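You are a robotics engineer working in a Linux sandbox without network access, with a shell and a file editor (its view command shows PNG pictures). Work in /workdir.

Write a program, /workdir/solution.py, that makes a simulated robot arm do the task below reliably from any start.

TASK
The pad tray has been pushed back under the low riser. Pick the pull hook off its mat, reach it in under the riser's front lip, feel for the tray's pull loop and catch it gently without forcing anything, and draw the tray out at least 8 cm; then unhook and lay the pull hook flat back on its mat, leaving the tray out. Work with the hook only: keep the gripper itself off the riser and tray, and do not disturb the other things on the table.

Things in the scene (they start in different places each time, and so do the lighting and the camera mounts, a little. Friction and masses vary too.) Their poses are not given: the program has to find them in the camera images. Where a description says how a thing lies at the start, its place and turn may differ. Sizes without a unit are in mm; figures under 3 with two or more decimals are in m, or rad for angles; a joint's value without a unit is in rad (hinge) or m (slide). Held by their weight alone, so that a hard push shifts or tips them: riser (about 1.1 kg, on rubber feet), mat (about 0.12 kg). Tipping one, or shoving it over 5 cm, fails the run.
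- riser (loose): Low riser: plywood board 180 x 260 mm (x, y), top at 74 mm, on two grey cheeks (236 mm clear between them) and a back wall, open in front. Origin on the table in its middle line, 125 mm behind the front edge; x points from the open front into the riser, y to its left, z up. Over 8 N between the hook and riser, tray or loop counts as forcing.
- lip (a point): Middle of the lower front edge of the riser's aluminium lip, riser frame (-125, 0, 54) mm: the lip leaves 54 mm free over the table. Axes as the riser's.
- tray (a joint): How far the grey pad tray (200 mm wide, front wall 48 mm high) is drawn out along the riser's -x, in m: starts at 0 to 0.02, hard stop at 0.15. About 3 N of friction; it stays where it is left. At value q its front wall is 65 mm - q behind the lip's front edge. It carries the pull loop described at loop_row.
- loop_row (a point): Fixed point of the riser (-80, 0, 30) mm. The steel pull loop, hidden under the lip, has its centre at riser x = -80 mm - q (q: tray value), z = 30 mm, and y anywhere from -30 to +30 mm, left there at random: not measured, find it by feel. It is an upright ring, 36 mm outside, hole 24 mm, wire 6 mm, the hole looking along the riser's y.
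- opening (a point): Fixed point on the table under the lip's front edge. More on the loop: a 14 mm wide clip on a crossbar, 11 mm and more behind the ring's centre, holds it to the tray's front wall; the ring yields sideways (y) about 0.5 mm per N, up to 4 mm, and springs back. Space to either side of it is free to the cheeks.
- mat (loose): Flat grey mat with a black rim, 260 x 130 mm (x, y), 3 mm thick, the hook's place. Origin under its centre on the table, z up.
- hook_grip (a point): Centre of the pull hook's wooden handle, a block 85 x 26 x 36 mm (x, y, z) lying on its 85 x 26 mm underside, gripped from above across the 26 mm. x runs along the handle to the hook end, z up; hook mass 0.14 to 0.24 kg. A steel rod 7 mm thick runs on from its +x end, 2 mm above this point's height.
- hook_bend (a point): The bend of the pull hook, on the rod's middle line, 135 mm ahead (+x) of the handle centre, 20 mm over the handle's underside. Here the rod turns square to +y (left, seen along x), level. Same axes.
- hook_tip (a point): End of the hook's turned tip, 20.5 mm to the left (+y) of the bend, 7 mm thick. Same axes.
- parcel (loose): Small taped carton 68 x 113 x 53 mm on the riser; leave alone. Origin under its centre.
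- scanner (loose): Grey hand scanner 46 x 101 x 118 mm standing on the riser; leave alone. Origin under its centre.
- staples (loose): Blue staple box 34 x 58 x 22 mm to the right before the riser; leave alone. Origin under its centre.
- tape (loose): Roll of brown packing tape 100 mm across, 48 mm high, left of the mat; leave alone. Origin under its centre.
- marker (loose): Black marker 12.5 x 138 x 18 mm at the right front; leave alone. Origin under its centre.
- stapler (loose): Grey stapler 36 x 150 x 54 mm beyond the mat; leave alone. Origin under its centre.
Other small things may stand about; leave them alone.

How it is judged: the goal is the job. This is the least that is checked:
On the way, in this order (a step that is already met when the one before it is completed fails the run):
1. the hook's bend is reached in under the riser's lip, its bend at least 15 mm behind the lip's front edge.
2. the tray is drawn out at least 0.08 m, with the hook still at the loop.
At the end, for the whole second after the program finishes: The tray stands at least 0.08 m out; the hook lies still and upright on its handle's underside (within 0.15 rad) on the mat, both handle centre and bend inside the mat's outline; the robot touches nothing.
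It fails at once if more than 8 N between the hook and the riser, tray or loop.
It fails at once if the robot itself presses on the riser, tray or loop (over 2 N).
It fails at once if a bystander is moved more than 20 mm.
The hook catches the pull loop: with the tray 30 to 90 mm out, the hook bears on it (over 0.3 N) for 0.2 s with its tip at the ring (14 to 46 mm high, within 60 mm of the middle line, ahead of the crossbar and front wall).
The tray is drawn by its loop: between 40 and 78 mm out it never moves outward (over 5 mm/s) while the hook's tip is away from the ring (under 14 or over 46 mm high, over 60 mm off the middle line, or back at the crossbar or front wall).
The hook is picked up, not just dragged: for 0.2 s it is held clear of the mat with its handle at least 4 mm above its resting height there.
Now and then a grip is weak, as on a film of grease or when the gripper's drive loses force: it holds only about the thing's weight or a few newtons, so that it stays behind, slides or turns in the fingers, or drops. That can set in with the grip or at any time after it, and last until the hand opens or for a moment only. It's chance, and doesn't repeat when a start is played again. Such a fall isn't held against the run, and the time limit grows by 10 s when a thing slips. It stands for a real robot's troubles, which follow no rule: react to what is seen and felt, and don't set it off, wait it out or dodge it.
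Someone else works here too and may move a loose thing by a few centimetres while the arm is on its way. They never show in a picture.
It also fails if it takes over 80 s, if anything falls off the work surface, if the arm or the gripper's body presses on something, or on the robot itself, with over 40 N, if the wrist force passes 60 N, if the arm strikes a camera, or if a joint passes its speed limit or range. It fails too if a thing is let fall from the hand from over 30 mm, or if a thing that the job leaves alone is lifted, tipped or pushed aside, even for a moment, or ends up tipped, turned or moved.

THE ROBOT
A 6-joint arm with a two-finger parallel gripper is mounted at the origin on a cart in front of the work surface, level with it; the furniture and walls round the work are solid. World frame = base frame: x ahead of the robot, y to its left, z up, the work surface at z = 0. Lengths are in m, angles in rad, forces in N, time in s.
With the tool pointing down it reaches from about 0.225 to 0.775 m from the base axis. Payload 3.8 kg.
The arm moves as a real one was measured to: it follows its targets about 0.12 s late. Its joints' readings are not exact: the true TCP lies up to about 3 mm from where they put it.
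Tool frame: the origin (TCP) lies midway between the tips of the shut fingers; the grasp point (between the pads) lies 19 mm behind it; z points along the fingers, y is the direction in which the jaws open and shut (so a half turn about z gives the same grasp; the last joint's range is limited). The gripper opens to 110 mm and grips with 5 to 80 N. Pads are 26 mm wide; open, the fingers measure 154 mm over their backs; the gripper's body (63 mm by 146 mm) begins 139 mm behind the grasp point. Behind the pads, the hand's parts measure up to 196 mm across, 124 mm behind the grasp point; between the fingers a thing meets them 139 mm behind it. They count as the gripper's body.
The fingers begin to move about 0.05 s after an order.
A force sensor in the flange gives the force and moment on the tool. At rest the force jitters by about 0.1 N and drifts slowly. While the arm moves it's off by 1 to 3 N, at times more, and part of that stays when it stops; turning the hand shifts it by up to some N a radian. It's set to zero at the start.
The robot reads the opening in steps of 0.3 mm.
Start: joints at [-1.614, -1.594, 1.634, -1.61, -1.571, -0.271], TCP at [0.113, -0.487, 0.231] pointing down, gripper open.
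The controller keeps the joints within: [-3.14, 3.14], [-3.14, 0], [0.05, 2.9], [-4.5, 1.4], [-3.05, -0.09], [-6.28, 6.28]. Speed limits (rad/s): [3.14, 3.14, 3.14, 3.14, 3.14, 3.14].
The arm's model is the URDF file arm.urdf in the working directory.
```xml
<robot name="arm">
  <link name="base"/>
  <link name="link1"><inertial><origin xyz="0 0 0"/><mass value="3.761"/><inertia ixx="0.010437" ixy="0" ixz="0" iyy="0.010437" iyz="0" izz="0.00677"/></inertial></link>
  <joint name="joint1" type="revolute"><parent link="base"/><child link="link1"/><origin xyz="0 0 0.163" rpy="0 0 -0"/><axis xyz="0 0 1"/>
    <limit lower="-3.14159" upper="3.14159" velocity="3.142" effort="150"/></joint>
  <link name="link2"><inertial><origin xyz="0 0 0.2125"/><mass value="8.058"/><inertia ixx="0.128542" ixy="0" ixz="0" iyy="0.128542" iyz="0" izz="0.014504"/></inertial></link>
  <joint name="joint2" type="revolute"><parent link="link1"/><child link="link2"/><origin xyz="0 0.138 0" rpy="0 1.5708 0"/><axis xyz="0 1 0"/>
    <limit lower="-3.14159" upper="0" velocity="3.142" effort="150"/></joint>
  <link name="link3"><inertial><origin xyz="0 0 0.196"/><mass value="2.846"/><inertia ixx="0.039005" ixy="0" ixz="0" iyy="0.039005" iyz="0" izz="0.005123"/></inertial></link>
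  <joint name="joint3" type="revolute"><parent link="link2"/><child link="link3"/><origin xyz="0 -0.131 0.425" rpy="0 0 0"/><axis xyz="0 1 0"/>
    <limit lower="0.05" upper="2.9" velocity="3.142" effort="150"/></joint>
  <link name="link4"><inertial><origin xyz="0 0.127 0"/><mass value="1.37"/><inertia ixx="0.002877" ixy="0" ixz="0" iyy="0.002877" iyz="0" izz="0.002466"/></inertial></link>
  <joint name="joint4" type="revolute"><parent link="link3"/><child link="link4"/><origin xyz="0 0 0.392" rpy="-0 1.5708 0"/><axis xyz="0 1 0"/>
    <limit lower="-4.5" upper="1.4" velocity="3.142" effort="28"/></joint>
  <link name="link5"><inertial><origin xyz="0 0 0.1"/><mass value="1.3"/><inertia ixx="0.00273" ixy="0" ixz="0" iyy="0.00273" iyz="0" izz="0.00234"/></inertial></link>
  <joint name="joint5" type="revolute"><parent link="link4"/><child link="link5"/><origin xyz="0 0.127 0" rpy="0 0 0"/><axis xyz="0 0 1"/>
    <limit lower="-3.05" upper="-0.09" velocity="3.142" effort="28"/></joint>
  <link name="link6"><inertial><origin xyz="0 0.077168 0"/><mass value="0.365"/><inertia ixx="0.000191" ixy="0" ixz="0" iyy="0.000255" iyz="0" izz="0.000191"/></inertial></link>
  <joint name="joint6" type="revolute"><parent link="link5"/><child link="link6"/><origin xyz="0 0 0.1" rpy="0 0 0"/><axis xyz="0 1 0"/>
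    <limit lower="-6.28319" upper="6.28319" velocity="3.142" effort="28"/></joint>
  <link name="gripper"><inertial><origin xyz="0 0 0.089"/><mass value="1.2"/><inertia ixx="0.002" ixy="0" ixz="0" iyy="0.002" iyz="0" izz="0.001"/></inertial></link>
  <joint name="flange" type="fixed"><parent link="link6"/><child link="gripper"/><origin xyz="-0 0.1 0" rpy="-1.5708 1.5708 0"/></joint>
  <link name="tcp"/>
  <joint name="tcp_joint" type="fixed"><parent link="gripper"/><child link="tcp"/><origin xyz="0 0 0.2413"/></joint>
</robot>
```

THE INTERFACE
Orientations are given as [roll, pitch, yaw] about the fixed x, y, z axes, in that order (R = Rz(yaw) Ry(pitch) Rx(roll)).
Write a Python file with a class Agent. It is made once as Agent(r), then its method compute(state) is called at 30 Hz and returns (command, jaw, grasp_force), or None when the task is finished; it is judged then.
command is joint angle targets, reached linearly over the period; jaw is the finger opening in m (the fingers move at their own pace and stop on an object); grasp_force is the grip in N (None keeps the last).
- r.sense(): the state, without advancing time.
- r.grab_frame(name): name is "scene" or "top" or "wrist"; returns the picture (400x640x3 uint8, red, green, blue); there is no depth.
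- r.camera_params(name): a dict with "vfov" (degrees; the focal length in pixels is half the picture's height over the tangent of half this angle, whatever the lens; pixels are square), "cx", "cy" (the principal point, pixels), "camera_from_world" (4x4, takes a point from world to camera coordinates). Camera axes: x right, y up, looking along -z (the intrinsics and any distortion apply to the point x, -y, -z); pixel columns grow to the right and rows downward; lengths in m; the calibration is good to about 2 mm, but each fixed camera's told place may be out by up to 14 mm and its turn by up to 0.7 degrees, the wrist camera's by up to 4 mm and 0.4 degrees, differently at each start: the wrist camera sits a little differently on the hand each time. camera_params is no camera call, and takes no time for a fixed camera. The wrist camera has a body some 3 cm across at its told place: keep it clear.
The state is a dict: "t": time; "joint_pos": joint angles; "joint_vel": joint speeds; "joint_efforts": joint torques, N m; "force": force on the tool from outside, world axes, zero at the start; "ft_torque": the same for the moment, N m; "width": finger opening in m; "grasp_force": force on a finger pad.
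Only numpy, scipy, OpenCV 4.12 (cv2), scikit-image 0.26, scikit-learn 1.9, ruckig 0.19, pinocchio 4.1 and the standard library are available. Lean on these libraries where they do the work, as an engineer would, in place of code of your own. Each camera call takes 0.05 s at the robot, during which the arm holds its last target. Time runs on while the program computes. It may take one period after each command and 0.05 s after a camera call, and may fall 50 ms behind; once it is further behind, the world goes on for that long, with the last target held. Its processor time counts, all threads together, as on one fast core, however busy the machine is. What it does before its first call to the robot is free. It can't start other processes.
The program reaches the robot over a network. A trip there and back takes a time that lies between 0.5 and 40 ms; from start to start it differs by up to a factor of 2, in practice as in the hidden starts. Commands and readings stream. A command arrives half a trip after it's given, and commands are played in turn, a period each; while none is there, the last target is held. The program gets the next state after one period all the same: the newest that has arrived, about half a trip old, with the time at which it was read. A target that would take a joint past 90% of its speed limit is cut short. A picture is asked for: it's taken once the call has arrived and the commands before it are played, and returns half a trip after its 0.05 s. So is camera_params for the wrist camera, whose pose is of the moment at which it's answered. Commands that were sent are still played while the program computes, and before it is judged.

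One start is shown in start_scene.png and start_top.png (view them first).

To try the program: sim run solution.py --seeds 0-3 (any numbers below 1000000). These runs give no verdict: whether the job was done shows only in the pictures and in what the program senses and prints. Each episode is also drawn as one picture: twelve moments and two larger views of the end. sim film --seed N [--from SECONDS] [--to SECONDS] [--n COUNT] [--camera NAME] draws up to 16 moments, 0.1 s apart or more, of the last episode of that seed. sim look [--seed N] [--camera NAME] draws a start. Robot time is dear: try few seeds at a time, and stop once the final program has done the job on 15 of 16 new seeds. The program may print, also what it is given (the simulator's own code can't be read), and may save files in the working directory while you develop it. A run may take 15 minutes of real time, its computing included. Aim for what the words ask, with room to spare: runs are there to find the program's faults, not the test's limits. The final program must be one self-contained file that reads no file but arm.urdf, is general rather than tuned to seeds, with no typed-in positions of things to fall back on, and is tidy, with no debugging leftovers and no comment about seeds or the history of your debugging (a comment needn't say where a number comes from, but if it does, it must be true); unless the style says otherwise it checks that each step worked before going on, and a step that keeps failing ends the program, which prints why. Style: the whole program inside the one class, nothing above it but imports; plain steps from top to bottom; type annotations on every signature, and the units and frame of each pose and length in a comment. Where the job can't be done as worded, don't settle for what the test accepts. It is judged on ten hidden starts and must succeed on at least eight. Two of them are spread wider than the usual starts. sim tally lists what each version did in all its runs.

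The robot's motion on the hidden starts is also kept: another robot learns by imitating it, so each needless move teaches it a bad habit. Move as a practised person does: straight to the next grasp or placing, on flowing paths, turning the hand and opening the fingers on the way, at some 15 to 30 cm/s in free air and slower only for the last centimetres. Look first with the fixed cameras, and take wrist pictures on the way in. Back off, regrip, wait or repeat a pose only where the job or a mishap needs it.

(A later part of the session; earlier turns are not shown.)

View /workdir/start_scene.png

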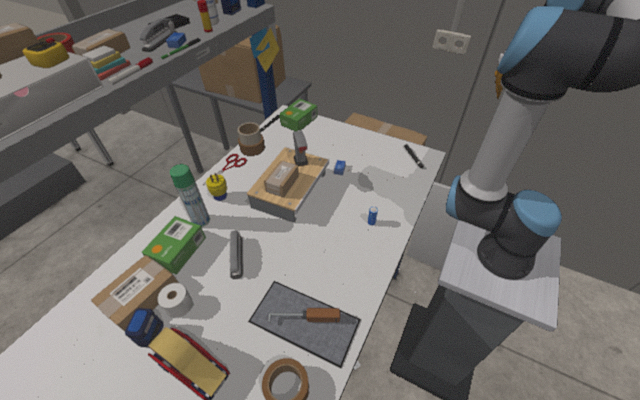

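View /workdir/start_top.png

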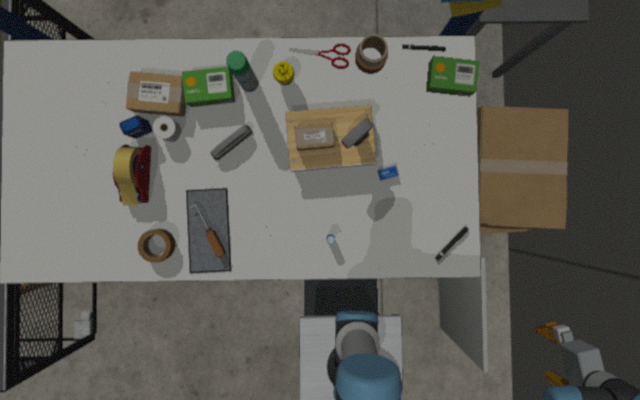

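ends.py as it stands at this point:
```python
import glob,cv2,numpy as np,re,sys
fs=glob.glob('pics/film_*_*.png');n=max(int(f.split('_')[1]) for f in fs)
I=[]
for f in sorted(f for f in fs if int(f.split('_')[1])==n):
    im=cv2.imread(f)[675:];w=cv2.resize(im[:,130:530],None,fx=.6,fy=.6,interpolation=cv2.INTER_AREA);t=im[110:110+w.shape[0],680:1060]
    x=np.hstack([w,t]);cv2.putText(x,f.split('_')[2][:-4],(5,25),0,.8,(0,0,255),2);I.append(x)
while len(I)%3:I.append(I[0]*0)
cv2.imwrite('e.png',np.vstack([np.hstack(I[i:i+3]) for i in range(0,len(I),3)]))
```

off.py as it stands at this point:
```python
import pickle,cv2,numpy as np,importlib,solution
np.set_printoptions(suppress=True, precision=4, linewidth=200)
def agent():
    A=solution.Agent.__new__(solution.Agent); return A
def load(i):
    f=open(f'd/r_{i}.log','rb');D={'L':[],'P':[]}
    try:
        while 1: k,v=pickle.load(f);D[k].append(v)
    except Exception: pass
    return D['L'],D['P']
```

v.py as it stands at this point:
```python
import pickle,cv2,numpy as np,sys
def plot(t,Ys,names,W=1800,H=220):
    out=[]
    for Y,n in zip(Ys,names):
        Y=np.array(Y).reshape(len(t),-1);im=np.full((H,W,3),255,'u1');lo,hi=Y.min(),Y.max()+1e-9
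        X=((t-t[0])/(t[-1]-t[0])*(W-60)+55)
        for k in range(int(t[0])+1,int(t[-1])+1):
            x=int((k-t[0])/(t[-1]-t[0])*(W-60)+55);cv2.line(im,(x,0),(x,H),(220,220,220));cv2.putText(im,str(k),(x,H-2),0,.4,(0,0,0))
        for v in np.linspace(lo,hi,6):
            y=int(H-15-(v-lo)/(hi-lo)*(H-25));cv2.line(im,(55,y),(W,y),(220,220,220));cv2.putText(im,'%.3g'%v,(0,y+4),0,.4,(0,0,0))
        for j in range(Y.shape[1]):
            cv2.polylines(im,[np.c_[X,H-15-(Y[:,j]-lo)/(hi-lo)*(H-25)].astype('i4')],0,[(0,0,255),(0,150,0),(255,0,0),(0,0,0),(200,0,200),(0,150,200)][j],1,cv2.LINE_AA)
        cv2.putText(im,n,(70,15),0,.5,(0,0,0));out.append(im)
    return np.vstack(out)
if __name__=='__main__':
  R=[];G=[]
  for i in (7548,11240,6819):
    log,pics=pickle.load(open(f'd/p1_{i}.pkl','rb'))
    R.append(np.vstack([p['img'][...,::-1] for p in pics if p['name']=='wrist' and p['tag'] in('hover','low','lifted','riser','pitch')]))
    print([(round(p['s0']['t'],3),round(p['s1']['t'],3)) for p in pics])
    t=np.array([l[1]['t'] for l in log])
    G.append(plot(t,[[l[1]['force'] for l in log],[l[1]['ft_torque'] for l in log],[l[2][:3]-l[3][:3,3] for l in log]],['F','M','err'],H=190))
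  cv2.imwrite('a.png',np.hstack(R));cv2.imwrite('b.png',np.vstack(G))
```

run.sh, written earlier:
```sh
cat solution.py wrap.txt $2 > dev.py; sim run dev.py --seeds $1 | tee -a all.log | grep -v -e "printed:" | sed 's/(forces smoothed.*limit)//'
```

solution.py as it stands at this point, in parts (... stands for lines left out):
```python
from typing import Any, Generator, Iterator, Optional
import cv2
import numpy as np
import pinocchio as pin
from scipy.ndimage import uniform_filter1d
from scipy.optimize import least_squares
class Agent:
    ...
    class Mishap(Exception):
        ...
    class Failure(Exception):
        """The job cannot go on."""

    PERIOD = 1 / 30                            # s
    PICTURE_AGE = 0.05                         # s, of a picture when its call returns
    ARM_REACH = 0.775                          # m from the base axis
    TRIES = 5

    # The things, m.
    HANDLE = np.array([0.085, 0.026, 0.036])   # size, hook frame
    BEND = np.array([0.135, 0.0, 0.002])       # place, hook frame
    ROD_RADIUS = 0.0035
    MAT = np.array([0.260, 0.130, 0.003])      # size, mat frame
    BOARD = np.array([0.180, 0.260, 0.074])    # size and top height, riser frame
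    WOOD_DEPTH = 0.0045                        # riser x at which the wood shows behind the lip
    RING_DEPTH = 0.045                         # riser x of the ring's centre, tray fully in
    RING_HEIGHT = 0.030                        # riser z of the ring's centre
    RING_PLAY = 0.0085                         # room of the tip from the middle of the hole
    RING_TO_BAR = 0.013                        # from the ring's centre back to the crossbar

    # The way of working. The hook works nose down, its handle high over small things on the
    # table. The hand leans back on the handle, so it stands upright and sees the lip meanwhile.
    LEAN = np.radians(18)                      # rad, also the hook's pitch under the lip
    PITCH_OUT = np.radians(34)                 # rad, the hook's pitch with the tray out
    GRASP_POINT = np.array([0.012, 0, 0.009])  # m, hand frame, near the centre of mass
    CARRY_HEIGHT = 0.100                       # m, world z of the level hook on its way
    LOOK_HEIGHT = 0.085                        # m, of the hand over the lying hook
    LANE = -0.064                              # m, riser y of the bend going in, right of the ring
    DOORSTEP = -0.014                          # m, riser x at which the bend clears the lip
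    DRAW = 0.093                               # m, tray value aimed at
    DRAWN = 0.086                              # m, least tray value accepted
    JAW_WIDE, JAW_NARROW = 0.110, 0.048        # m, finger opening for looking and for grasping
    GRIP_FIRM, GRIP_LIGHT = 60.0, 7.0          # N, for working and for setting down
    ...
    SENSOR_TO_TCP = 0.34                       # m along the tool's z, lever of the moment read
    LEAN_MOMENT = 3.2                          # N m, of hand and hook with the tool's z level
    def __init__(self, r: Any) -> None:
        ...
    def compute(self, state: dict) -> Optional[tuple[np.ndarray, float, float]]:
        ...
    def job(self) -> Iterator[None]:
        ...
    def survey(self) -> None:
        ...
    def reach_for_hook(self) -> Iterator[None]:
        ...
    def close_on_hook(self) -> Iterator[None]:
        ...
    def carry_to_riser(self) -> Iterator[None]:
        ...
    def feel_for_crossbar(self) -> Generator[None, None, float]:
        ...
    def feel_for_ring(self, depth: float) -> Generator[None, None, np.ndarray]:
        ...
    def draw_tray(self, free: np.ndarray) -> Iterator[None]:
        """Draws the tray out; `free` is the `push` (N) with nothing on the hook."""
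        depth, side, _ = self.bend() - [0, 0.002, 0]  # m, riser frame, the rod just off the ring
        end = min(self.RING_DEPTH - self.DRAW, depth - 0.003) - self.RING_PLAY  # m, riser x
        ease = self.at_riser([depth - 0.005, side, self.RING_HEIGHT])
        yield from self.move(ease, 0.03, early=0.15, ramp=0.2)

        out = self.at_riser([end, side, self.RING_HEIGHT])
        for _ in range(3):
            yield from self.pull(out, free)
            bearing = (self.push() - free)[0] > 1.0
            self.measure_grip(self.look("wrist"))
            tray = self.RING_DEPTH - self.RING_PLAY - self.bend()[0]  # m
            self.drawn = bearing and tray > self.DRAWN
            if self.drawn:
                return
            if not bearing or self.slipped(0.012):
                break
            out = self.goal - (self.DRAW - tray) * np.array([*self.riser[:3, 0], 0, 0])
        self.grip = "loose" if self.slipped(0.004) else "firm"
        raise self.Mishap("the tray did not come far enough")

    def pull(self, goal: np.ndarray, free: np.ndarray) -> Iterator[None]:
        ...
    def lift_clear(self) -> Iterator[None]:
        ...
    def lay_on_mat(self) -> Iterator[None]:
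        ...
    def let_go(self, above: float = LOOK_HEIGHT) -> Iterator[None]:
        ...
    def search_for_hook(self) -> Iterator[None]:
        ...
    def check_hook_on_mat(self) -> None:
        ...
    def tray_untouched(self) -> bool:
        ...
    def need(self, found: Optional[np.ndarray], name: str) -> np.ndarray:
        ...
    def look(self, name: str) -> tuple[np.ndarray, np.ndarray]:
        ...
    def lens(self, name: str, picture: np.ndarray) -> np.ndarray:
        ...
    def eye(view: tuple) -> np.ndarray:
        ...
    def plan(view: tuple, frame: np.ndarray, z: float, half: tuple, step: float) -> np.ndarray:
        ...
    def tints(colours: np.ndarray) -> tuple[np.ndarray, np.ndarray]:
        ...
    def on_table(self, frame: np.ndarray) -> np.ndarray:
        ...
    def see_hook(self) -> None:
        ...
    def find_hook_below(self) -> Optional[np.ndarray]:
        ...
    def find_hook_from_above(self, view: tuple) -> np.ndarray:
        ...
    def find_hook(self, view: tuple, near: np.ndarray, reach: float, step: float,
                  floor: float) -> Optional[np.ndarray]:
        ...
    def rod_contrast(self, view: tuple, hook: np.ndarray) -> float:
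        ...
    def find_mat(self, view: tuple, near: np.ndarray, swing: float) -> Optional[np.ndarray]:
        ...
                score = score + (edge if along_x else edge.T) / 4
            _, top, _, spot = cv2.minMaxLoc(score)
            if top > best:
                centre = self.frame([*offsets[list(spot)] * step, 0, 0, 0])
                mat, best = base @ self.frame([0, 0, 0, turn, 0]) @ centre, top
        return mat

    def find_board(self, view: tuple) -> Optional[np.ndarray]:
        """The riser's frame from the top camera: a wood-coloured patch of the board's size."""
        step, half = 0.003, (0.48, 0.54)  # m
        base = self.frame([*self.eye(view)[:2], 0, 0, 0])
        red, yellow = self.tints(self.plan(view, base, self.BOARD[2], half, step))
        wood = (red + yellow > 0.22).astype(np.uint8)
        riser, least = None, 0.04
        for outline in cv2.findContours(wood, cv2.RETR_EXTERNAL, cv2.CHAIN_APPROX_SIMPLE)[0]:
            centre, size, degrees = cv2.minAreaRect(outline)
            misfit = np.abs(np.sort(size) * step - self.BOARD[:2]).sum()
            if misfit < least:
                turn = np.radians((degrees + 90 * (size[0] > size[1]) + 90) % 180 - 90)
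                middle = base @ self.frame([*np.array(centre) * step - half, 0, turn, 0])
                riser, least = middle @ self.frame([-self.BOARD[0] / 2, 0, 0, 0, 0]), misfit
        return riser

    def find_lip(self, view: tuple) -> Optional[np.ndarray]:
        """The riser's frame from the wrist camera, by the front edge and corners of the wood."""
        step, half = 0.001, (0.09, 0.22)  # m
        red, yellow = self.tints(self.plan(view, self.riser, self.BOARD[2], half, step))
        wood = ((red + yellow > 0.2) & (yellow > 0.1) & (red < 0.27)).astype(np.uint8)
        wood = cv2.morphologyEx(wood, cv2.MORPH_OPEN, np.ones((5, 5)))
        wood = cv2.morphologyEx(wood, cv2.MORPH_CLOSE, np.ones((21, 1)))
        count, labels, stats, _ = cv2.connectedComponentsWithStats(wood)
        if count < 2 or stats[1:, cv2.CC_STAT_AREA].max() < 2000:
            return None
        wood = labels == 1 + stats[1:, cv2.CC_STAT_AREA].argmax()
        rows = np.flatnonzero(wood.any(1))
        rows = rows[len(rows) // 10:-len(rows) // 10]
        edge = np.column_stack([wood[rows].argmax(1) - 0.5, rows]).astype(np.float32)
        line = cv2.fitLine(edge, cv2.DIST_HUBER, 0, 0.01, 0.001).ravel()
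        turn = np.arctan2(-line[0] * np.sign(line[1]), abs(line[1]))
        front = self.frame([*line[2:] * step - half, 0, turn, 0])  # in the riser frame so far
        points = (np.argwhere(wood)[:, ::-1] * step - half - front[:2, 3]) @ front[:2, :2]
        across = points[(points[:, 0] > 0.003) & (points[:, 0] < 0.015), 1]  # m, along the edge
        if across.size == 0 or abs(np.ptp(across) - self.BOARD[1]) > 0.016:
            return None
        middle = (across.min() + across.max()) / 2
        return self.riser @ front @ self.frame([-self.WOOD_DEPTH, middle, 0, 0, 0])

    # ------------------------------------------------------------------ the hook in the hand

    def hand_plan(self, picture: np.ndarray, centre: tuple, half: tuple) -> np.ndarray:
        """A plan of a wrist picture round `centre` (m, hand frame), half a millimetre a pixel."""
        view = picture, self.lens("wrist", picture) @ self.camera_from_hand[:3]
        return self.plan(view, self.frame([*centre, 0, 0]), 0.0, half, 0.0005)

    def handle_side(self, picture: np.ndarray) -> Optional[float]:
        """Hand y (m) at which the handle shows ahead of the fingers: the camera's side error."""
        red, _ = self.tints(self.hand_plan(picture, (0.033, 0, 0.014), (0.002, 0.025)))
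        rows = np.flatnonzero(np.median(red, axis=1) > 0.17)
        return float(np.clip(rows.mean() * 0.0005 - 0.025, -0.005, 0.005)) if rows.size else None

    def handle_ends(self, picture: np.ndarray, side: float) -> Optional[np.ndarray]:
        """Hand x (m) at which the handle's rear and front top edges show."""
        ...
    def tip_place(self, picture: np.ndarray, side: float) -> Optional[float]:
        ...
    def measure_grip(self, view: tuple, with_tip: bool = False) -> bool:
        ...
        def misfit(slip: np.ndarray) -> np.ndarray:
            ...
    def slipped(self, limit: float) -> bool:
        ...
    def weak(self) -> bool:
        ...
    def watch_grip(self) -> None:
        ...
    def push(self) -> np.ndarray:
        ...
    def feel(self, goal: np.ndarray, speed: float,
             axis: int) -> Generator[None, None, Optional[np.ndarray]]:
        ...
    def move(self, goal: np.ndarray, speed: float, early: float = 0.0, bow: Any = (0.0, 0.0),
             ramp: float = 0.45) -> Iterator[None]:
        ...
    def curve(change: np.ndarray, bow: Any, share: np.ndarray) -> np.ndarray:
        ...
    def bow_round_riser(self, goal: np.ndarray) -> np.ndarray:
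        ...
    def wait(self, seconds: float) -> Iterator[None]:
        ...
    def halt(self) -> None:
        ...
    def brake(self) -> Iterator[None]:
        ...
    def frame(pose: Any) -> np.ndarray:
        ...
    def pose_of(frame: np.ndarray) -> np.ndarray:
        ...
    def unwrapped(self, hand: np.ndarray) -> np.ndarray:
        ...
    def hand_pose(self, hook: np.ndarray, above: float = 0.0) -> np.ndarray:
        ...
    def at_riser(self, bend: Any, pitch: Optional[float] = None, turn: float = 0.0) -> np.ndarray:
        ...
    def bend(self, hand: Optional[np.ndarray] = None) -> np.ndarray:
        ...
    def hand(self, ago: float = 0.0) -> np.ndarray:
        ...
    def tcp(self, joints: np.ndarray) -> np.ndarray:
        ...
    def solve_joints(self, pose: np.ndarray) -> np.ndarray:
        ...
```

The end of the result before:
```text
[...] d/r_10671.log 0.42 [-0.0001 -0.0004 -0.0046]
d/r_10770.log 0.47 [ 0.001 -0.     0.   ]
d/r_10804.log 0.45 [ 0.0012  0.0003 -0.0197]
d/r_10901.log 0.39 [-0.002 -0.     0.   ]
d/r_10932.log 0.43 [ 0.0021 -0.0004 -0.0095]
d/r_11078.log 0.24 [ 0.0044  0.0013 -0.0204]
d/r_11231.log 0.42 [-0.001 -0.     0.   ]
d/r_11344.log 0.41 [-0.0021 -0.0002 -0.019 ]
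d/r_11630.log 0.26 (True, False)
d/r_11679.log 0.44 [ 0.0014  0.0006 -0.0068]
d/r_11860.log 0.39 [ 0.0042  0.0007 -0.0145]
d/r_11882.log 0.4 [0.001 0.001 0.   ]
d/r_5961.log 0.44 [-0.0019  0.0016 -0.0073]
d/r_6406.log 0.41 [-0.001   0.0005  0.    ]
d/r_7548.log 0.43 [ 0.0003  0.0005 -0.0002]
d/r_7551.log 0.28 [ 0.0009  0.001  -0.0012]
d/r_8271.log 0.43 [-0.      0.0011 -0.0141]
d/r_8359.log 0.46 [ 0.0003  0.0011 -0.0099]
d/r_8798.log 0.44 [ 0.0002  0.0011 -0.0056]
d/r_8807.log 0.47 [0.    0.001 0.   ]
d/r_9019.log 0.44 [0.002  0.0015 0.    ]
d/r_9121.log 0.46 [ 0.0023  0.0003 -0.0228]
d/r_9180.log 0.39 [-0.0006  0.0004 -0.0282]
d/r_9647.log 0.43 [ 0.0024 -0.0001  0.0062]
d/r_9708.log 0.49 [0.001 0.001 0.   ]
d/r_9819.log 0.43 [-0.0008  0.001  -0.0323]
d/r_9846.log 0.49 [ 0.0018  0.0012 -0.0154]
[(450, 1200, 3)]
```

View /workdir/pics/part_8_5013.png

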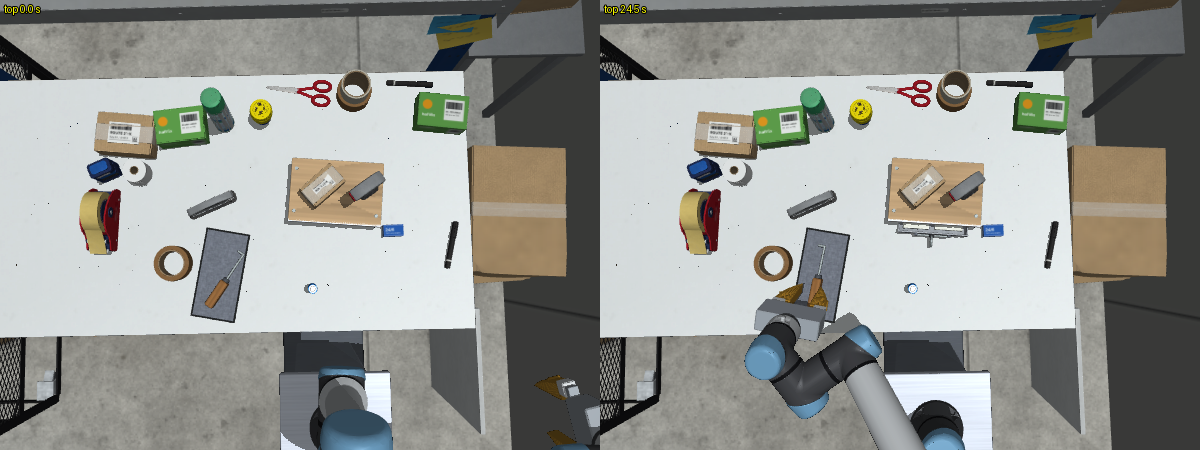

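```bash
cd /workdir; python - <<'E'
import cv2,glob,numpy as np
I=[]
for f in sorted(glob.glob('pics/part_*_50*.png')):
    im=cv2.imread(f);a,b=im[40:340,60:480],im[40:340,660:1080];I.append(np.clip(cv2.absdiff(a,b)*2.,0,255).astype('u1'))
cv2.imwrite('b.png',np.vstack([np.hstack(I[:4]),np.hstack(I[4:8])]))
s=open('solution.py').read()
def rep(a,b):
    global s
    assert s.count(a)==1,a
    s=s.replace(a,b)
def between(a,b,new):
    global s
    i=s.index(a);j=s.index(b,i);s=s[:i]+new+s[j:]
between("    def find_board(","    # ------------------------------------------------------------------ the hook in the hand",'''    def find_board(self, view: tuple) -> Optional[np.ndarray]:
        """The riser's frame from the top camera: a wood-coloured patch of the board's size."""
        step, half = 0.003, (0.48, 0.54)  # m
        base = self.frame([*self.eye(view)[:2], 0, 0, 0])
        red, yellow = self.tints(self.plan(view, base, self.BOARD[2], half, step))
        riser, least = None, 0.04
        for tint in self.WOOD_TINTS:
            wood = (red + yellow > tint).astype(np.uint8)
            for outline in cv2.findContours(wood, cv2.RETR_LIST, cv2.CHAIN_APPROX_SIMPLE)[0]:
                centre, size, degrees = cv2.minAreaRect(outline)
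                misfit = np.abs(np.sort(size) * step - self.BOARD[:2]).sum()
                if misfit < least:
                    turn = np.radians((degrees + 90 * (size[0] > size[1]) + 90) % 180 - 90)
                    middle = base @ self.frame([*np.array(centre) * step - half, 0, turn, 0])
                    riser, least = middle @ self.frame([-self.BOARD[0] / 2, 0, 0, 0, 0]), misfit
            if least < 0.015:
                break
        return riser

    def find_lip(self, view: tuple) -> Optional[np.ndarray]:
        """The riser's frame from the wrist camera, by the front edge and corners of the wood."""
        step, half = 0.001, (0.09, 0.22)  # m
        red, yellow = self.tints(self.plan(view, self.riser, self.BOARD[2], half, step))
        for tint in self.WOOD_TINTS:
            wood = ((red + yellow > tint) & (yellow > tint / 2) & (red < 0.27)).astype(np.uint8)
            wood = cv2.morphologyEx(wood, cv2.MORPH_OPEN, np.ones((5, 5)))
            wood = cv2.morphologyEx(wood, cv2.MORPH_CLOSE, np.ones((21, 1)))
            count, labels, stats, _ = cv2.connectedComponentsWithStats(wood)
            if count < 2 or stats[1:, cv2.CC_STAT_AREA].max() < 2000:
                continue
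            wood = labels == 1 + stats[1:, cv2.CC_STAT_AREA].argmax()
            rows = np.flatnonzero(wood.any(1))
            front = self.fit_edge(np.column_stack([wood[rows].argmax(1) - 0.5, rows]) * step - half)
            points = (np.argwhere(wood)[:, ::-1] * step - half - front[:2, 3]) @ front[:2, :2]
            across = points[(points[:, 0] > 0.003) & (points[:, 0] < 0.015), 1]  # m, along the edge
            if across.size and abs(np.ptp(across) - self.BOARD[1]) < 0.016:
                middle = (across.min() + across.max()) / 2
                return self.riser @ front @ self.frame([-self.WOOD_DEPTH, middle, 0, 0, 0])
        return None

    def fit_edge(self, points: np.ndarray) -> np.ndarray:
        """A riser-relative frame with its y axis on the line through most of `points` (m)."""
        x, y = points.T
        offsets = x - np.outer(np.linspace(-0.25, 0.25, 101), y)  # m, a row for each slope tried
        near = np.abs(offsets - np.median(offsets, axis=1, keepdims=True)) < 0.001
        on_line = near[near.sum(1).argmax()]
        slope, offset = np.polyfit(y[on_line], x[on_line], 1)
        return self.frame([offset, 0, 0, -np.arctan(slope), 0])

''')
rep("    RING_DEPTH = 0.045 ","    WOOD_TINTS = (0.21, 0.15, 0.10)            # least log of red over blue; glare pales wood\n    RING_DEPTH = 0.045 ")
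rep("    # The things, m.\n","    # The things; lengths in m.\n")
open('solution.py','w').write(s)
E
python t3.py; awk 'length>101{print FNR": "length}' solution.py
```

View /workdir/b.png

```text
board [[  0.2061   0.219    0.2565   0.2655   0.2728   0.2804   0.2826   0.2907   0.3047   0.3091]
 [185.      59.      64.     150.     169.      24.      33.     130.     137.     160.    ]] 
handle [0.2265 0.232  0.2716 0.2726 0.2847 0.2869 0.2882 0.2898] [1.6249 1.6419 1.6435 1.6826 1.8034]
d/r_10077.log 0.5 [0.0021 0.0005 0.0005]
d/r_10425.log 0.44 [ 0.0017  0.0011 -0.0052]
d/r_10486.log 0.26 [ 0.0013  0.0009 -0.0128]
d/r_10656.log 0.46 [-0.0005 -0.0003 -0.0108]
d/r_10671.log 0.42 [-0.0001 -0.0005 -0.0021]
d/r_10770.log 0.47 [ 0.001  -0.      0.0004]
d/r_10804.log 0.45 [ 0.0011  0.0001 -0.0081]
d/r_10901.log 0.39 [-0.0021  0.0005 -0.0015]
d/r_10932.log 0.43 [ 0.0019 -0.0008 -0.0067]
d/r_11078.log 0.24 [ 0.0043  0.0006 -0.0086]
d/r_11231.log 0.42 [-0.0012  0.      0.001 ]
d/r_11344.log 0.41 [-0.0022 -0.0004 -0.0033]
d/r_11630.log 0.26 (True, False)
d/r_11679.log 0.44 [ 0.0014  0.0006 -0.0056]
d/r_11860.log 0.39 [0.0037 0.0005 0.0015]
d/r_11882.log 0.4 [0.0011 0.0009 0.0023]
d/r_5961.log 0.44 [-0.0015  0.0014  0.0072]
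d/r_6406.log 0.41 [-0.0016  0.0004  0.007 ]
d/r_7548.log 0.43 [-0.0001  0.0004  0.0028]
d/r_7551.log 0.28 [ 0.0007  0.001  -0.0016]
d/r_8271.log 0.43 [-0.0002  0.0005 -0.0038]
d/r_8359.log 0.46 [0.0007 0.001  0.0011]
d/r_8798.log 0.44 [ 0.0001  0.0011 -0.0037]
d/r_8807.log 0.47 [-0.0001  0.001  -0.0002]
d/r_9019.log 0.44 [ 0.0019  0.0011 -0.0026]
d/r_9121.log 0.46 [ 0.002   0.0006 -0.0142]
d/r_9180.log 0.39 [-0.0006  0.0003 -0.0206]
d/r_9647.log 0.43 [ 0.0021 -0.0003  0.0137]
d/r_9708.log 0.49 [ 0.0009  0.001  -0.0026]
d/r_9819.log 0.43 [-0.0008  0.0008 -0.0212]
d/r_9846.log 0.49 [ 0.0016  0.0011 -0.0038]
```

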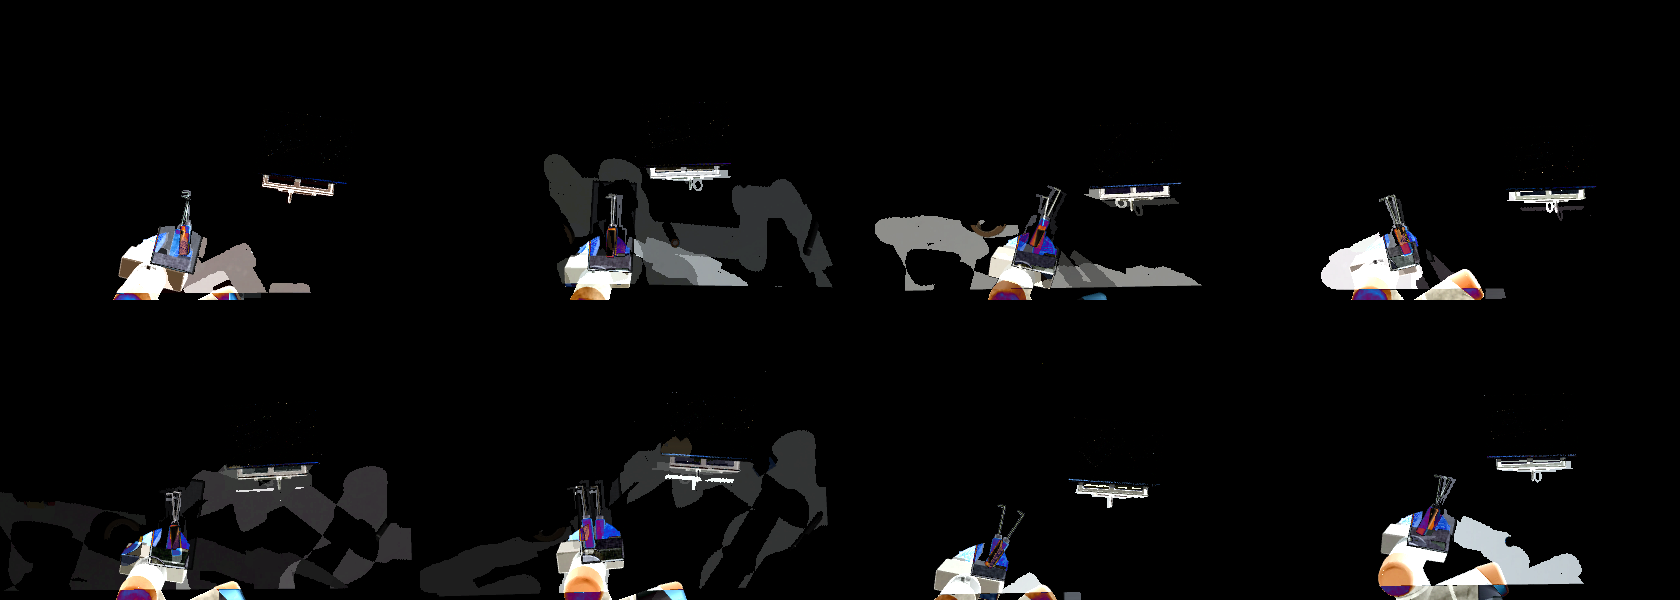

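```bash
cd /workdir; bash run.sh 150,64,185 | grep -v "drawn, pic"; python ends.py; cp e.png e0.png
```

View /workdir/e0.png

```text
seed 150: ran (24.44 s, 0.05 s of it while the program computed)
  peaks : {'wrist_N': 12.81, 'joint_speed': 0.41}
    id 9828
      8.37 lip [ 0.0015 -0.0036  0.0307]
      9.93 lip [-0.0027 -0.0004 -0.0054]
      10.99 feel 0 True [ 0.0393 -0.0637  0.0287]
      15.22 feel 1 True [0.0297 0.0102 0.0298]
    Done: the tray is out and the hook is back on its mat.
      23.12 peak push {'feel_for_crossbar': 1.1, 'feel_for_ring': 2.6, 'draw_tray': 3.8, 'lift_clear': 3.6, 'lay_on_mat': 0.6} tray<= 0.0992
seed 64: ran (20.38 s, 0.05 s of it while the program computed)
  peaks : {'wrist_N': 12.91, 'joint_speed': 0.43}
    id 11955
      7.17 lip [ 0.0212 -0.0006  0.0091]
      8.72 lip [ 0.0016  0.0001 -0.0074]
      9.62 feel 0 True [ 0.0326 -0.0639  0.0283]
      11.76 feel 1 True [ 0.0229 -0.0319  0.0298]
    Done: the tray is out and the hook is back on its mat.
      19.07 peak push {'feel_for_crossbar': 2.8, 'feel_for_ring': 6.7, 'draw_tray': 3.9, 'lift_clear': 3.7, 'lay_on_mat': 0.7} tray<= 0.0992
seed 185: ran (20.93 s, 0.05 s of it while the program computed)
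  peaks : {'wrist_N': 13.64, 'joint_speed': 0.39}
    id 9252
      3.29 hook moved [0.009  0.0164 0.0394]
      6.98 lip [-0.0036 -0.0026  0.0108]
      8.53 lip [ 0.0099 -0.0005  0.0342]
      9.73 feel 0 True [ 0.0265 -0.0639  0.0287]
      12.33 feel 1 True [ 0.0168 -0.0229  0.0298]
    Done: the tray is out and the hook is back on its mat.
      19.62 peak push {'feel_for_crossbar': 1.1, 'feel_for_ring': 2.1, 'draw_tray': 4.3, 'lift_clear': 3.6, 'lay_on_mat': 0.7} tray<= 0.0994
3 run
```

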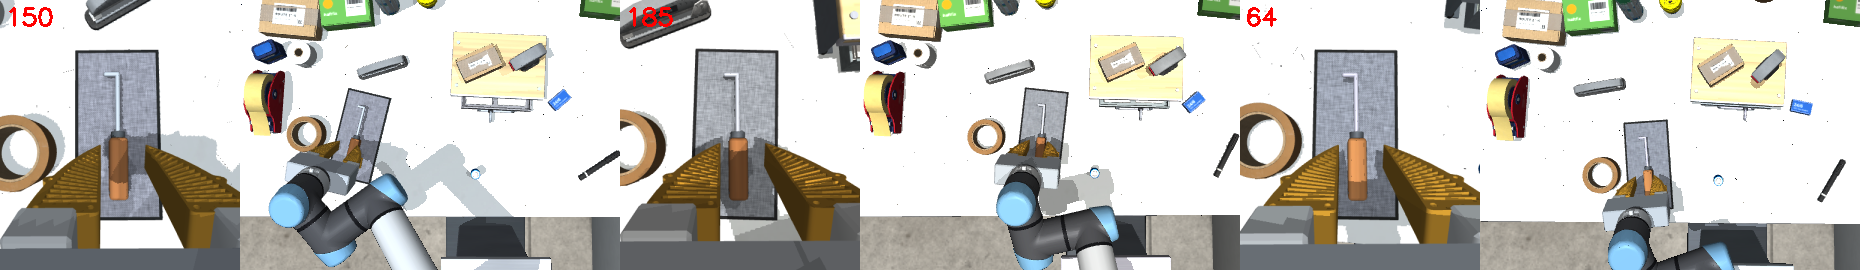

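```bash
cd /workdir; python - <<'E'
from off import *
from v import plot
A=agent();R=[];G=[]
for i in (11955,9252,10486,11078,7548,10077):
    L,P=load(i)
    for p in P:
        if p['who'] in('carry_to_riser','feel_for_crossbar'):
            c=A.plan(p['view'],p['riser'],.074,(.05,.15),.0007);red,y=A.tints(c)
            R.append(np.vstack([np.clip(np.exp(c),0,255).astype('u1')[...,::-1],cv2.applyColorMap(np.clip((red+y+.1)*425,0,255).astype('u1'),cv2.COLORMAP_JET)]))
            print(i,np.median((red+y)[230:260,40:125:2],0).round(2).tolist())
cv2.imwrite('a.png',np.hstack(R))
E
```

View /workdir/a.png

```text
11955 [-0.03999999910593033, -0.03999999910593033, -0.03999999910593033, -0.029999999329447746, -0.03999999910593033, -0.03999999910593033, -0.03999999910593033, -0.05000000074505806, -0.05000000074505806, 0.03999999910593033, 0.30000001192092896, 0.20000000298023224, -0.009999999776482582, -0.09000000357627869, -0.05999999865889549, -0.029999999329447746, -0.019999999552965164, 0.12999999523162842, 0.3199999928474426, 0.3400000035762787, 0.3400000035762787, 0.3400000035762787, 0.33000001311302185, 0.28999999165534973, 0.25999999046325684, 0.23999999463558197, 0.23000000417232513, 0.20999999344348907, 0.20999999344348907, 0.20000000298023224, 0.1899999976158142, 0.1899999976158142, 0.1899999976158142, 0.1899999976158142, 0.20000000298023224, 0.23999999463558197, 0.25999999046325684, 0.28999999165534973, 0.30000001192092896, 0.2800000011920929, 0.2800000011920929, 0.2800000011920929, 0.2800000011920929]
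11955 [-0.07000000029802322, 0.009999999776482582, 0.27000001072883606, 0.3100000023841858, 0.3199999928474426, 0.33000001311302185, 0.33000001311302185, 0.33000001311302185, 0.3199999928474426, 0.28999999165534973, 0.25999999046325684, 0.23999999463558197, 0.2199999988079071, 0.20999999344348907, 0.20000000298023224, 0.20000000298023224, 0.1899999976158142, 0.1899999976158142, 0.1899999976158142, 0.18000000715255737, 0.1899999976158142, 0.2199999988079071, 0.25, 0.27000001072883606, 0.28999999165534973, 0.2800000011920929, 0.25999999046325684, 0.23000000417232513, 0.20999999344348907, 0.1899999976158142, 0.20000000298023224, 0.20999999344348907, 0.23000000417232513, 0.25999999046325684, 0.2800000011920929, 0.2800000011920929, 0.2800000011920929, 0.28999999165534973, 0.28999999165534973, 0.2800000011920929, 0.27000001072883606, 0.25999999046325684, 0.23999999463558197]
9252 [0.009999999776482582, 0.009999999776482582, 0.009999999776482582, 0.009999999776482582, 0.009999999776482582, -0.009999999776482582, -0.029999999329447746, -0.03999999910593033, -0.03999999910593033, -0.03999999910593033, -0.029999999329447746, -0.03999999910593033, -0.029999999329447746, -0.009999999776482582, 0.019999999552965164, 0.10999999940395355, 0.17000000178813934, 0.1899999976158142, 0.20000000298023224, 0.20000000298023224, 0.20000000298023224, 0.20000000298023224, 0.2199999988079071, 0.23999999463558197, 0.25999999046325684, 0.25999999046325684, 0.25999999046325684, 0.27000001072883606, 0.2800000011920929, 0.2800000011920929, 0.30000001192092896, 0.30000001192092896, 0.25999999046325684, 0.2199999988079071, 0.2199999988079071, 0.23999999463558197, 0.25999999046325684, 0.2800000011920929, 0.30000001192092896, 0.28999999165534973, 0.28999999165534973, 0.28999999165534973, 0.28999999165534973]
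9252 [-0.009999999776482582, -0.009999999776482582, -0.009999999776482582, -0.009999999776482582, -0.009999999776482582, -0.009999999776482582, -0.009999999776482582, -0.0, -0.0, -0.0, -0.0, -0.0, -0.0, -0.0, -0.009999999776482582, 0.019999999552965164, -0.019999999552965164, 0.009999999776482582, 0.17000000178813934, 0.1899999976158142, 0.1899999976158142, 0.20000000298023224, 0.20000000298023224, 0.20000000298023224, 0.1899999976158142, 0.20000000298023224, 0.2199999988079071, 0.23999999463558197, 0.25, 0.25999999046325684, 0.25999999046325684, 0.25999999046325684, 0.27000001072883606, 0.2800000011920929, 0.30000001192092896, 0.27000001072883606, 0.23000000417232513, 0.20999999344348907, 0.23000000417232513, 0.25, 0.27000001072883606, 0.28999999165534973, 0.28999999165534973]
10486 [0.07000000029802322, -0.05999999865889549, -0.14000000059604645, -0.07999999821186066, 0.029999999329447746, 0.12999999523162842, 0.1899999976158142, 0.20000000298023224, 0.1899999976158142, 0.18000000715255737, 0.18000000715255737, 0.1899999976158142, 0.20000000298023224, 0.2199999988079071, 0.23999999463558197, 0.25999999046325684, 0.27000001072883606, 0.28999999165534973, 0.28999999165534973, 0.2800000011920929, 0.25999999046325684, 0.2199999988079071, 0.20000000298023224, 0.20999999344348907, 0.2199999988079071, 0.23000000417232513, 0.25, 0.25, 0.25, 0.23999999463558197, 0.23999999463558197, 0.23000000417232513, 0.23999999463558197, 0.25999999046325684, 0.28999999165534973, 0.28999999165534973, 0.30000001192092896, 0.2800000011920929, 0.27000001072883606, 0.25999999046325684, 0.25999999046325684, 0.25999999046325684, 0.25999999046325684]
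10486 [-0.0, 0.0, -0.0, -0.0, -0.0, 0.0, 0.0, -0.009999999776482582, -0.09000000357627869, -0.10000000149011612, -0.10000000149011612, -0.07999999821186066, -0.10999999940395355, -0.019999999552965164, 0.17000000178813934, 0.2199999988079071, 0.20999999344348907, 0.20000000298023224, 0.1899999976158142, 0.18000000715255737, 0.18000000715255737, 0.20000000298023224, 0.2199999988079071, 0.23000000417232513, 0.25999999046325684, 0.27000001072883606, 0.2800000011920929, 0.28999999165534973, 0.28999999165534973, 0.2800000011920929, 0.25999999046325684, 0.2199999988079071, 0.20000000298023224, 0.20999999344348907, 0.23000000417232513, 0.23999999463558197, 0.25999999046325684, 0.25999999046325684, 0.25, 0.25, 0.23999999463558197, 0.23000000417232513, 0.25]
11078 [-0.07999999821186066, -0.07999999821186066, -0.07999999821186066, -0.07999999821186066, -0.07999999821186066, -0.07999999821186066, -0.09000000357627869, -0.10000000149011612, -0.10999999940395355, -0.07000000029802322, -0.03999999910593033, -0.07999999821186066, -0.10000000149011612, -0.07999999821186066, 0.019999999552965164, 0.2199999988079071, 0.25, 0.25999999046325684, 0.27000001072883606, 0.27000001072883606, 0.25999999046325684, 0.25, 0.23000000417232513, 0.2199999988079071, 0.20999999344348907, 0.2199999988079071, 0.23999999463558197, 0.25, 0.27000001072883606, 0.2800000011920929, 0.27000001072883606, 0.25999999046325684, 0.25, 0.25, 0.2800000011920929, 0.3100000023841858, 0.3100000023841858, 0.3100000023841858, 0.30000001192092896, 0.28999999165534973, 0.28999999165534973, 0.28999999165534973, 0.28999999165534973]
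11078 [-0.0, -0.0, -0.0, -0.0, -0.0, -0.0, -0.05000000074505806, -0.07999999821186066, -0.07999999821186066, -0.07999999821186066, -0.07999999821186066, -0.07000000029802322, -0.07000000029802322, -0.07000000029802322, -0.07000000029802322, -0.07000000029802322, -0.07999999821186066, -0.09000000357627869, -0.10999999940395355, -0.05000000074505806, -0.009999999776482582, -0.0, 0.15000000596046448, 0.27000001072883606, 0.27000001072883606, 0.25999999046325684, 0.25, 0.23999999463558197, 0.2199999988079071, 0.2199999988079071, 0.2199999988079071, 0.23000000417232513, 0.23999999463558197, 0.25999999046325684, 0.2800000011920929, 0.27000001072883606, 0.27000001072883606, 0.25999999046325684, 0.25, 0.25999999046325684, 0.28999999165534973, 0.3100000023841858, 0.3100000023841858]
7548 [0.0, 0.009999999776482582, 0.019999999552965164, 0.019999999552965164, 0.019999999552965164, 0.019999999552965164, 0.009999999776482582, 0.009999999776482582, 0.009999999776482582, 0.03999999910593033, 0.029999999329447746, 0.009999999776482582, 0.009999999776482582, -0.0, 0.009999999776482582, 0.18000000715255737, 0.33000001311302185, 0.3799999952316284, 0.4300000071525574, 0.4300000071525574, 0.4399999976158142, 0.4300000071525574, 0.4300000071525574, 0.4300000071525574, 0.4399999976158142, 0.4399999976158142, 0.4300000071525574, 0.4300000071525574, 0.4399999976158142, 0.4399999976158142, 0.4300000071525574, 0.4300000071525574, 0.4399999976158142, 0.4399999976158142, 0.4399999976158142, 0.4399999976158142, 0.4399999976158142, 0.4399999976158142, 0.4399999976158142, 0.4399999976158142, 0.4399999976158142, 0.4399999976158142, 0.4399999976158142]
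7548 [0.0, 0.0, 0.0, 0.009999999776482582, 0.009999999776482582, 0.009999999776482582, 0.009999999776482582, 0.009999999776482582, 0.009999999776482582, 0.009999999776482582, 0.009999999776482582, 0.0, 0.0, 0.0, 0.0, 0.009999999776482582, 0.019999999552965164, 0.019999999552965164, 0.07999999821186066, 0.25, 0.28999999165534973, 0.41999998688697815, 0.4300000071525574, 0.4300000071525574, 0.4300000071525574, 0.4300000071525574, 0.4300000071525574, 0.4300000071525574, 0.4300000071525574, 0.4399999976158142, 0.4300000071525574, 0.4300000071525574, 0.4399999976158142, 0.4399999976158142, 0.4399999976158142, 0.4399999976158142, 0.4399999976158142, 0.4399999976158142, 0.4399999976158142, 0.4399999976158142, 0.4399999976158142, 0.4399999976158142, 0.4399999976158142]
10077 [0.09000000357627869, 0.09000000357627869, 0.07999999821186066, 0.09000000357627869, 0.20999999344348907, 0.41999998688697815, 0.3700000047683716, 0.07999999821186066, 0.05999999865889549, 0.05000000074505806, 0.029999999329447746, 0.03999999910593033, 0.33000001311302185, 0.5199999809265137, 0.5299999713897705, 0.5199999809265137, 0.5299999713897705, 0.5299999713897705, 0.5299999713897705, 0.5299999713897705, 0.5299999713897705, 0.5299999713897705, 0.5299999713897705, 0.5400000214576721, 0.5400000214576721, 0.5400000214576721, 0.5299999713897705, 0.5, 0.5, 0.5099999904632568, 0.5199999809265137, 0.5400000214576721, 0.5400000214576721, 0.5400000214576721, 0.5400000214576721, 0.5400000214576721, 0.5400000214576721, 0.5400000214576721, 0.5400000214576721, 0.5400000214576721, 0.5400000214576721, 0.5400000214576721, 0.5400000214576721]
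10077 [0.019999999552965164, 0.009999999776482582, 0.0, 0.0, 0.0, 0.0, 0.0, 0.009999999776482582, 0.009999999776482582, 0.009999999776482582, 0.009999999776482582, 0.009999999776482582, 0.009999999776482582, 0.009999999776482582, 0.009999999776482582, 0.019999999552965164, 0.09000000357627869, 0.029999999329447746, 0.07000000029802322, 0.05000000074505806, 0.10000000149011612, 0.4699999988079071, 0.49000000953674316, 0.49000000953674316, 0.5, 0.5, 0.5, 0.5, 0.5, 0.5, 0.5, 0.5, 0.5099999904632568, 0.5099999904632568, 0.5099999904632568, 0.5099999904632568, 0.47999998927116394, 0.49000000953674316, 0.5, 0.5099999904632568, 0.5199999809265137, 0.5099999904632568, 0.5199999809265137]
```

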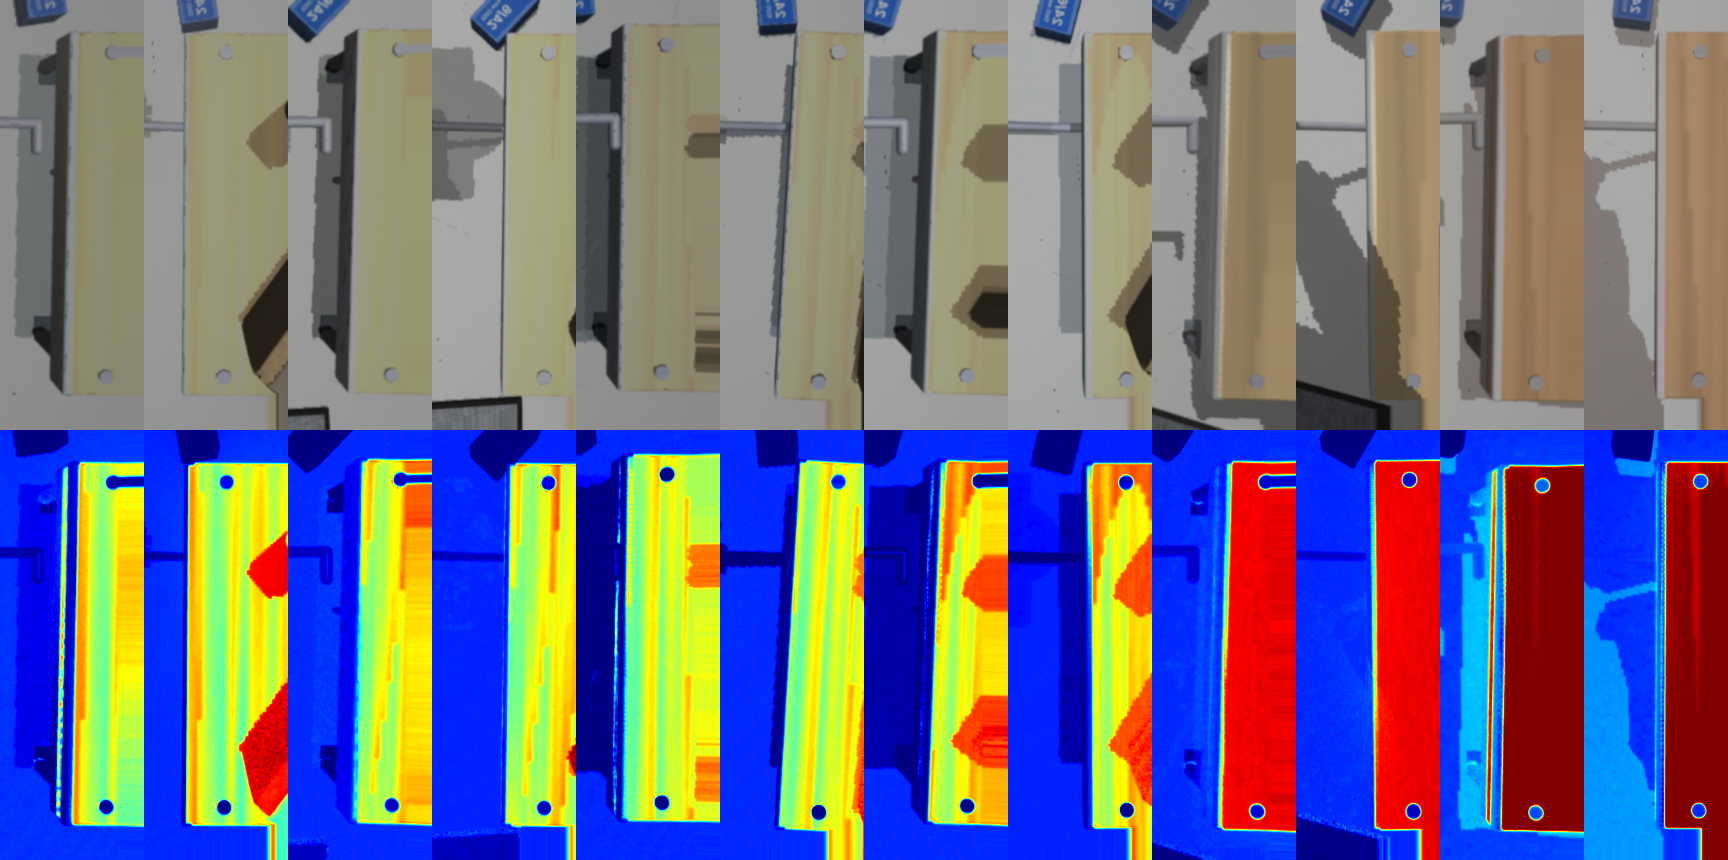

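```bash
cd /workdir; python - <<'E'
s=open('solution.py').read()
def rep(a,b):
    global s
    assert s.count(a)==1,a
    s=s.replace(a,b)
def between(a,b,new):
    global s
    i=s.index(a);j=s.index(b,i);s=s[:i]+new+s[j:]
between('''        for tint in self.WOOD_TINTS:
            wood = ((red + yellow > tint) & (yellow''',"    def fit_edge",'''        warmth = np.where((yellow > 0.06) & (red < 0.27), red + yellow, 0)  # not the handle's red
        if not np.any(warmth > 0.14):
            return None
        wood = (warmth > np.median(warmth[warmth > 0.14]) / 2).astype(np.uint8)
        wood = cv2.morphologyEx(wood, cv2.MORPH_OPEN, np.ones((5, 5)))
        wood = cv2.morphologyEx(wood, cv2.MORPH_CLOSE, np.ones((21, 1)))
        count, labels, stats, _ = cv2.connectedComponentsWithStats(wood)
        if count < 2 or stats[1:, cv2.CC_STAT_AREA].max() < 2000:
            return None
        wood = labels == 1 + stats[1:, cv2.CC_STAT_AREA].argmax()
        rows = np.flatnonzero(wood.any(1))
        front = self.fit_edge(np.column_stack([wood[rows].argmax(1) - 0.5, rows]) * step - half)
        points = (np.argwhere(wood)[:, ::-1] * step - half - front[:2, 3]) @ front[:2, :2]
        across = points[(points[:, 0] > 0.003) & (points[:, 0] < 0.015), 1]  # m, along the edge
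        if across.size == 0 or abs(np.ptp(across) - self.BOARD[1]) > 0.016:
            return None
        middle = (across.min() + across.max()) / 2
        return self.riser @ front @ self.frame([-self.WOOD_DEPTH, middle, 0, 0, 0])

''')
rep("    WOOD_TINTS = (0.21, 0.15, 0.10)            # least log of red over blue; glare pales wood\n","")
rep("        for tint in self.WOOD_TINTS:\n","        for tint in (0.21, 0.15, 0.10):  # glare pales the wood\n")
rep("    # The things; lengths in m.\n","    # The things, m.\n")
rep("""        end = min(self.RING_DEPTH - self.DRAW, depth - 0.003) - self.RING_PLAY  # m, riser x
""","""        travel = max(self.DRAW - self.tray, 0.003)  # m, the least that the ring has to come
        end = min(self.RING_DEPTH - self.DRAW, depth - travel) - self.RING_PLAY  # m, riser x
""")
open('solution.py','w').write(s)
E
cat > t4.py <<'E'
from off import *
import glob
A=agent();out=[]
for f in sorted(glob.glob('d/r_*.log')):
    L,P=load(f[4:-4])
    a=[p for p in P if p['who']=='carry_to_riser' and p['name']=='wrist'];b=[p for p in P if p['who']=='feel_for_crossbar']
    if not b: continue
    A.riser=b[0]['riser'];o2=A.find_lip(b[0]['view']);A.riser=a[0]['riser'];o1=A.find_lip(a[0]['view'])
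    r,y=A.tints(A.plan(b[0]['view'],o2@A.frame([.03,-.112,0,0,0]),.074,(.016,.012),.0005))
    m=(r+y)<np.median(r+y)/2;u=np.nonzero(m)[1].mean()*.5+14
    print(f,'screw depth %.1f'%u,(o1 is None,o2 is None) if o1 is None or o2 is None else A.pose_of(np.linalg.inv(o1)@o2)[[0,1,3]])
E
python t4.py
```

```text
d/r_10077.log screw depth 29.0 [0.0016 0.001  0.0021]
d/r_10425.log screw depth 28.8 [ 0.0017  0.001  -0.0048]
d/r_10486.log screw depth 31.8 [ 0.0009  0.0006 -0.0005]
d/r_10656.log screw depth 29.2 [-0.0004 -0.0004 -0.0082]
d/r_10671.log screw depth 28.1 [-0.0001 -0.0005 -0.0021]
d/r_10770.log screw depth 31.4 [ 0.0011  0.0001 -0.005 ]
d/r_10804.log screw depth 28.5 [ 0.0011  0.0006 -0.0074]
d/r_10901.log screw depth 31.0 [-0.0021  0.0005 -0.0016]
d/r_10932.log screw depth 28.8 [ 0.0017 -0.0008 -0.0066]
d/r_11078.log screw depth 29.0 [ 0.0043  0.0002 -0.0062]
d/r_11231.log screw depth 31.2 [-0.0012  0.      0.0009]
d/r_11344.log screw depth 31.7 [-0.0023 -0.0005 -0.0036]
d/r_11630.log screw depth 28.8 (True, False)
d/r_11679.log screw depth 28.7 [ 0.0013  0.0006 -0.0057]
d/r_11860.log screw depth 27.9 [0.004  0.0005 0.0002]
d/r_11882.log screw depth 28.4 [0.0011 0.001  0.0019]
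d/r_11955.log screw depth 31.2 [-0.0011 -0.0006 -0.0054]
d/r_5961.log screw depth 29.8 [-0.0016  0.0014  0.0075]
d/r_6406.log screw depth 31.2 [-0.0016  0.0004  0.0071]
d/r_7548.log screw depth 28.6 [0.0001 0.0004 0.0024]
d/r_7551.log screw depth 28.7 [ 0.0005  0.001  -0.0041]
d/r_8271.log screw depth 29.2 [-0.0001  0.0005 -0.0011]
d/r_8359.log screw depth 28.6 [ 0.0008  0.0015 -0.0018]
d/r_8798.log screw depth 28.6 [ 0.0001  0.0011 -0.0039]
d/r_8807.log screw depth 29.1 [-0.0002  0.001  -0.002 ]
d/r_9019.log screw depth 29.1 [ 0.0018  0.0011 -0.0021]
d/r_9121.log screw depth 29.4 [ 0.0017  0.0006 -0.015 ]
d/r_9180.log screw depth 31.3 [-0.0006  0.0003 -0.022 ]
d/r_9252.log screw depth 31.1 [-0.0004 -0.0001  0.0073]
d/r_9647.log screw depth 28.3 [ 0.002  -0.0007  0.0137]
d/r_9708.log screw depth 29.2 [ 0.0006  0.0005 -0.0026]
d/r_9819.log screw depth 31.3 [-0.0006  0.0008 -0.0206]
d/r_9828.log screw depth 31.7 [-0.0025 -0.0001 -0.0037]
d/r_9846.log screw depth 28.7 [ 0.0015  0.001  -0.0022]
```

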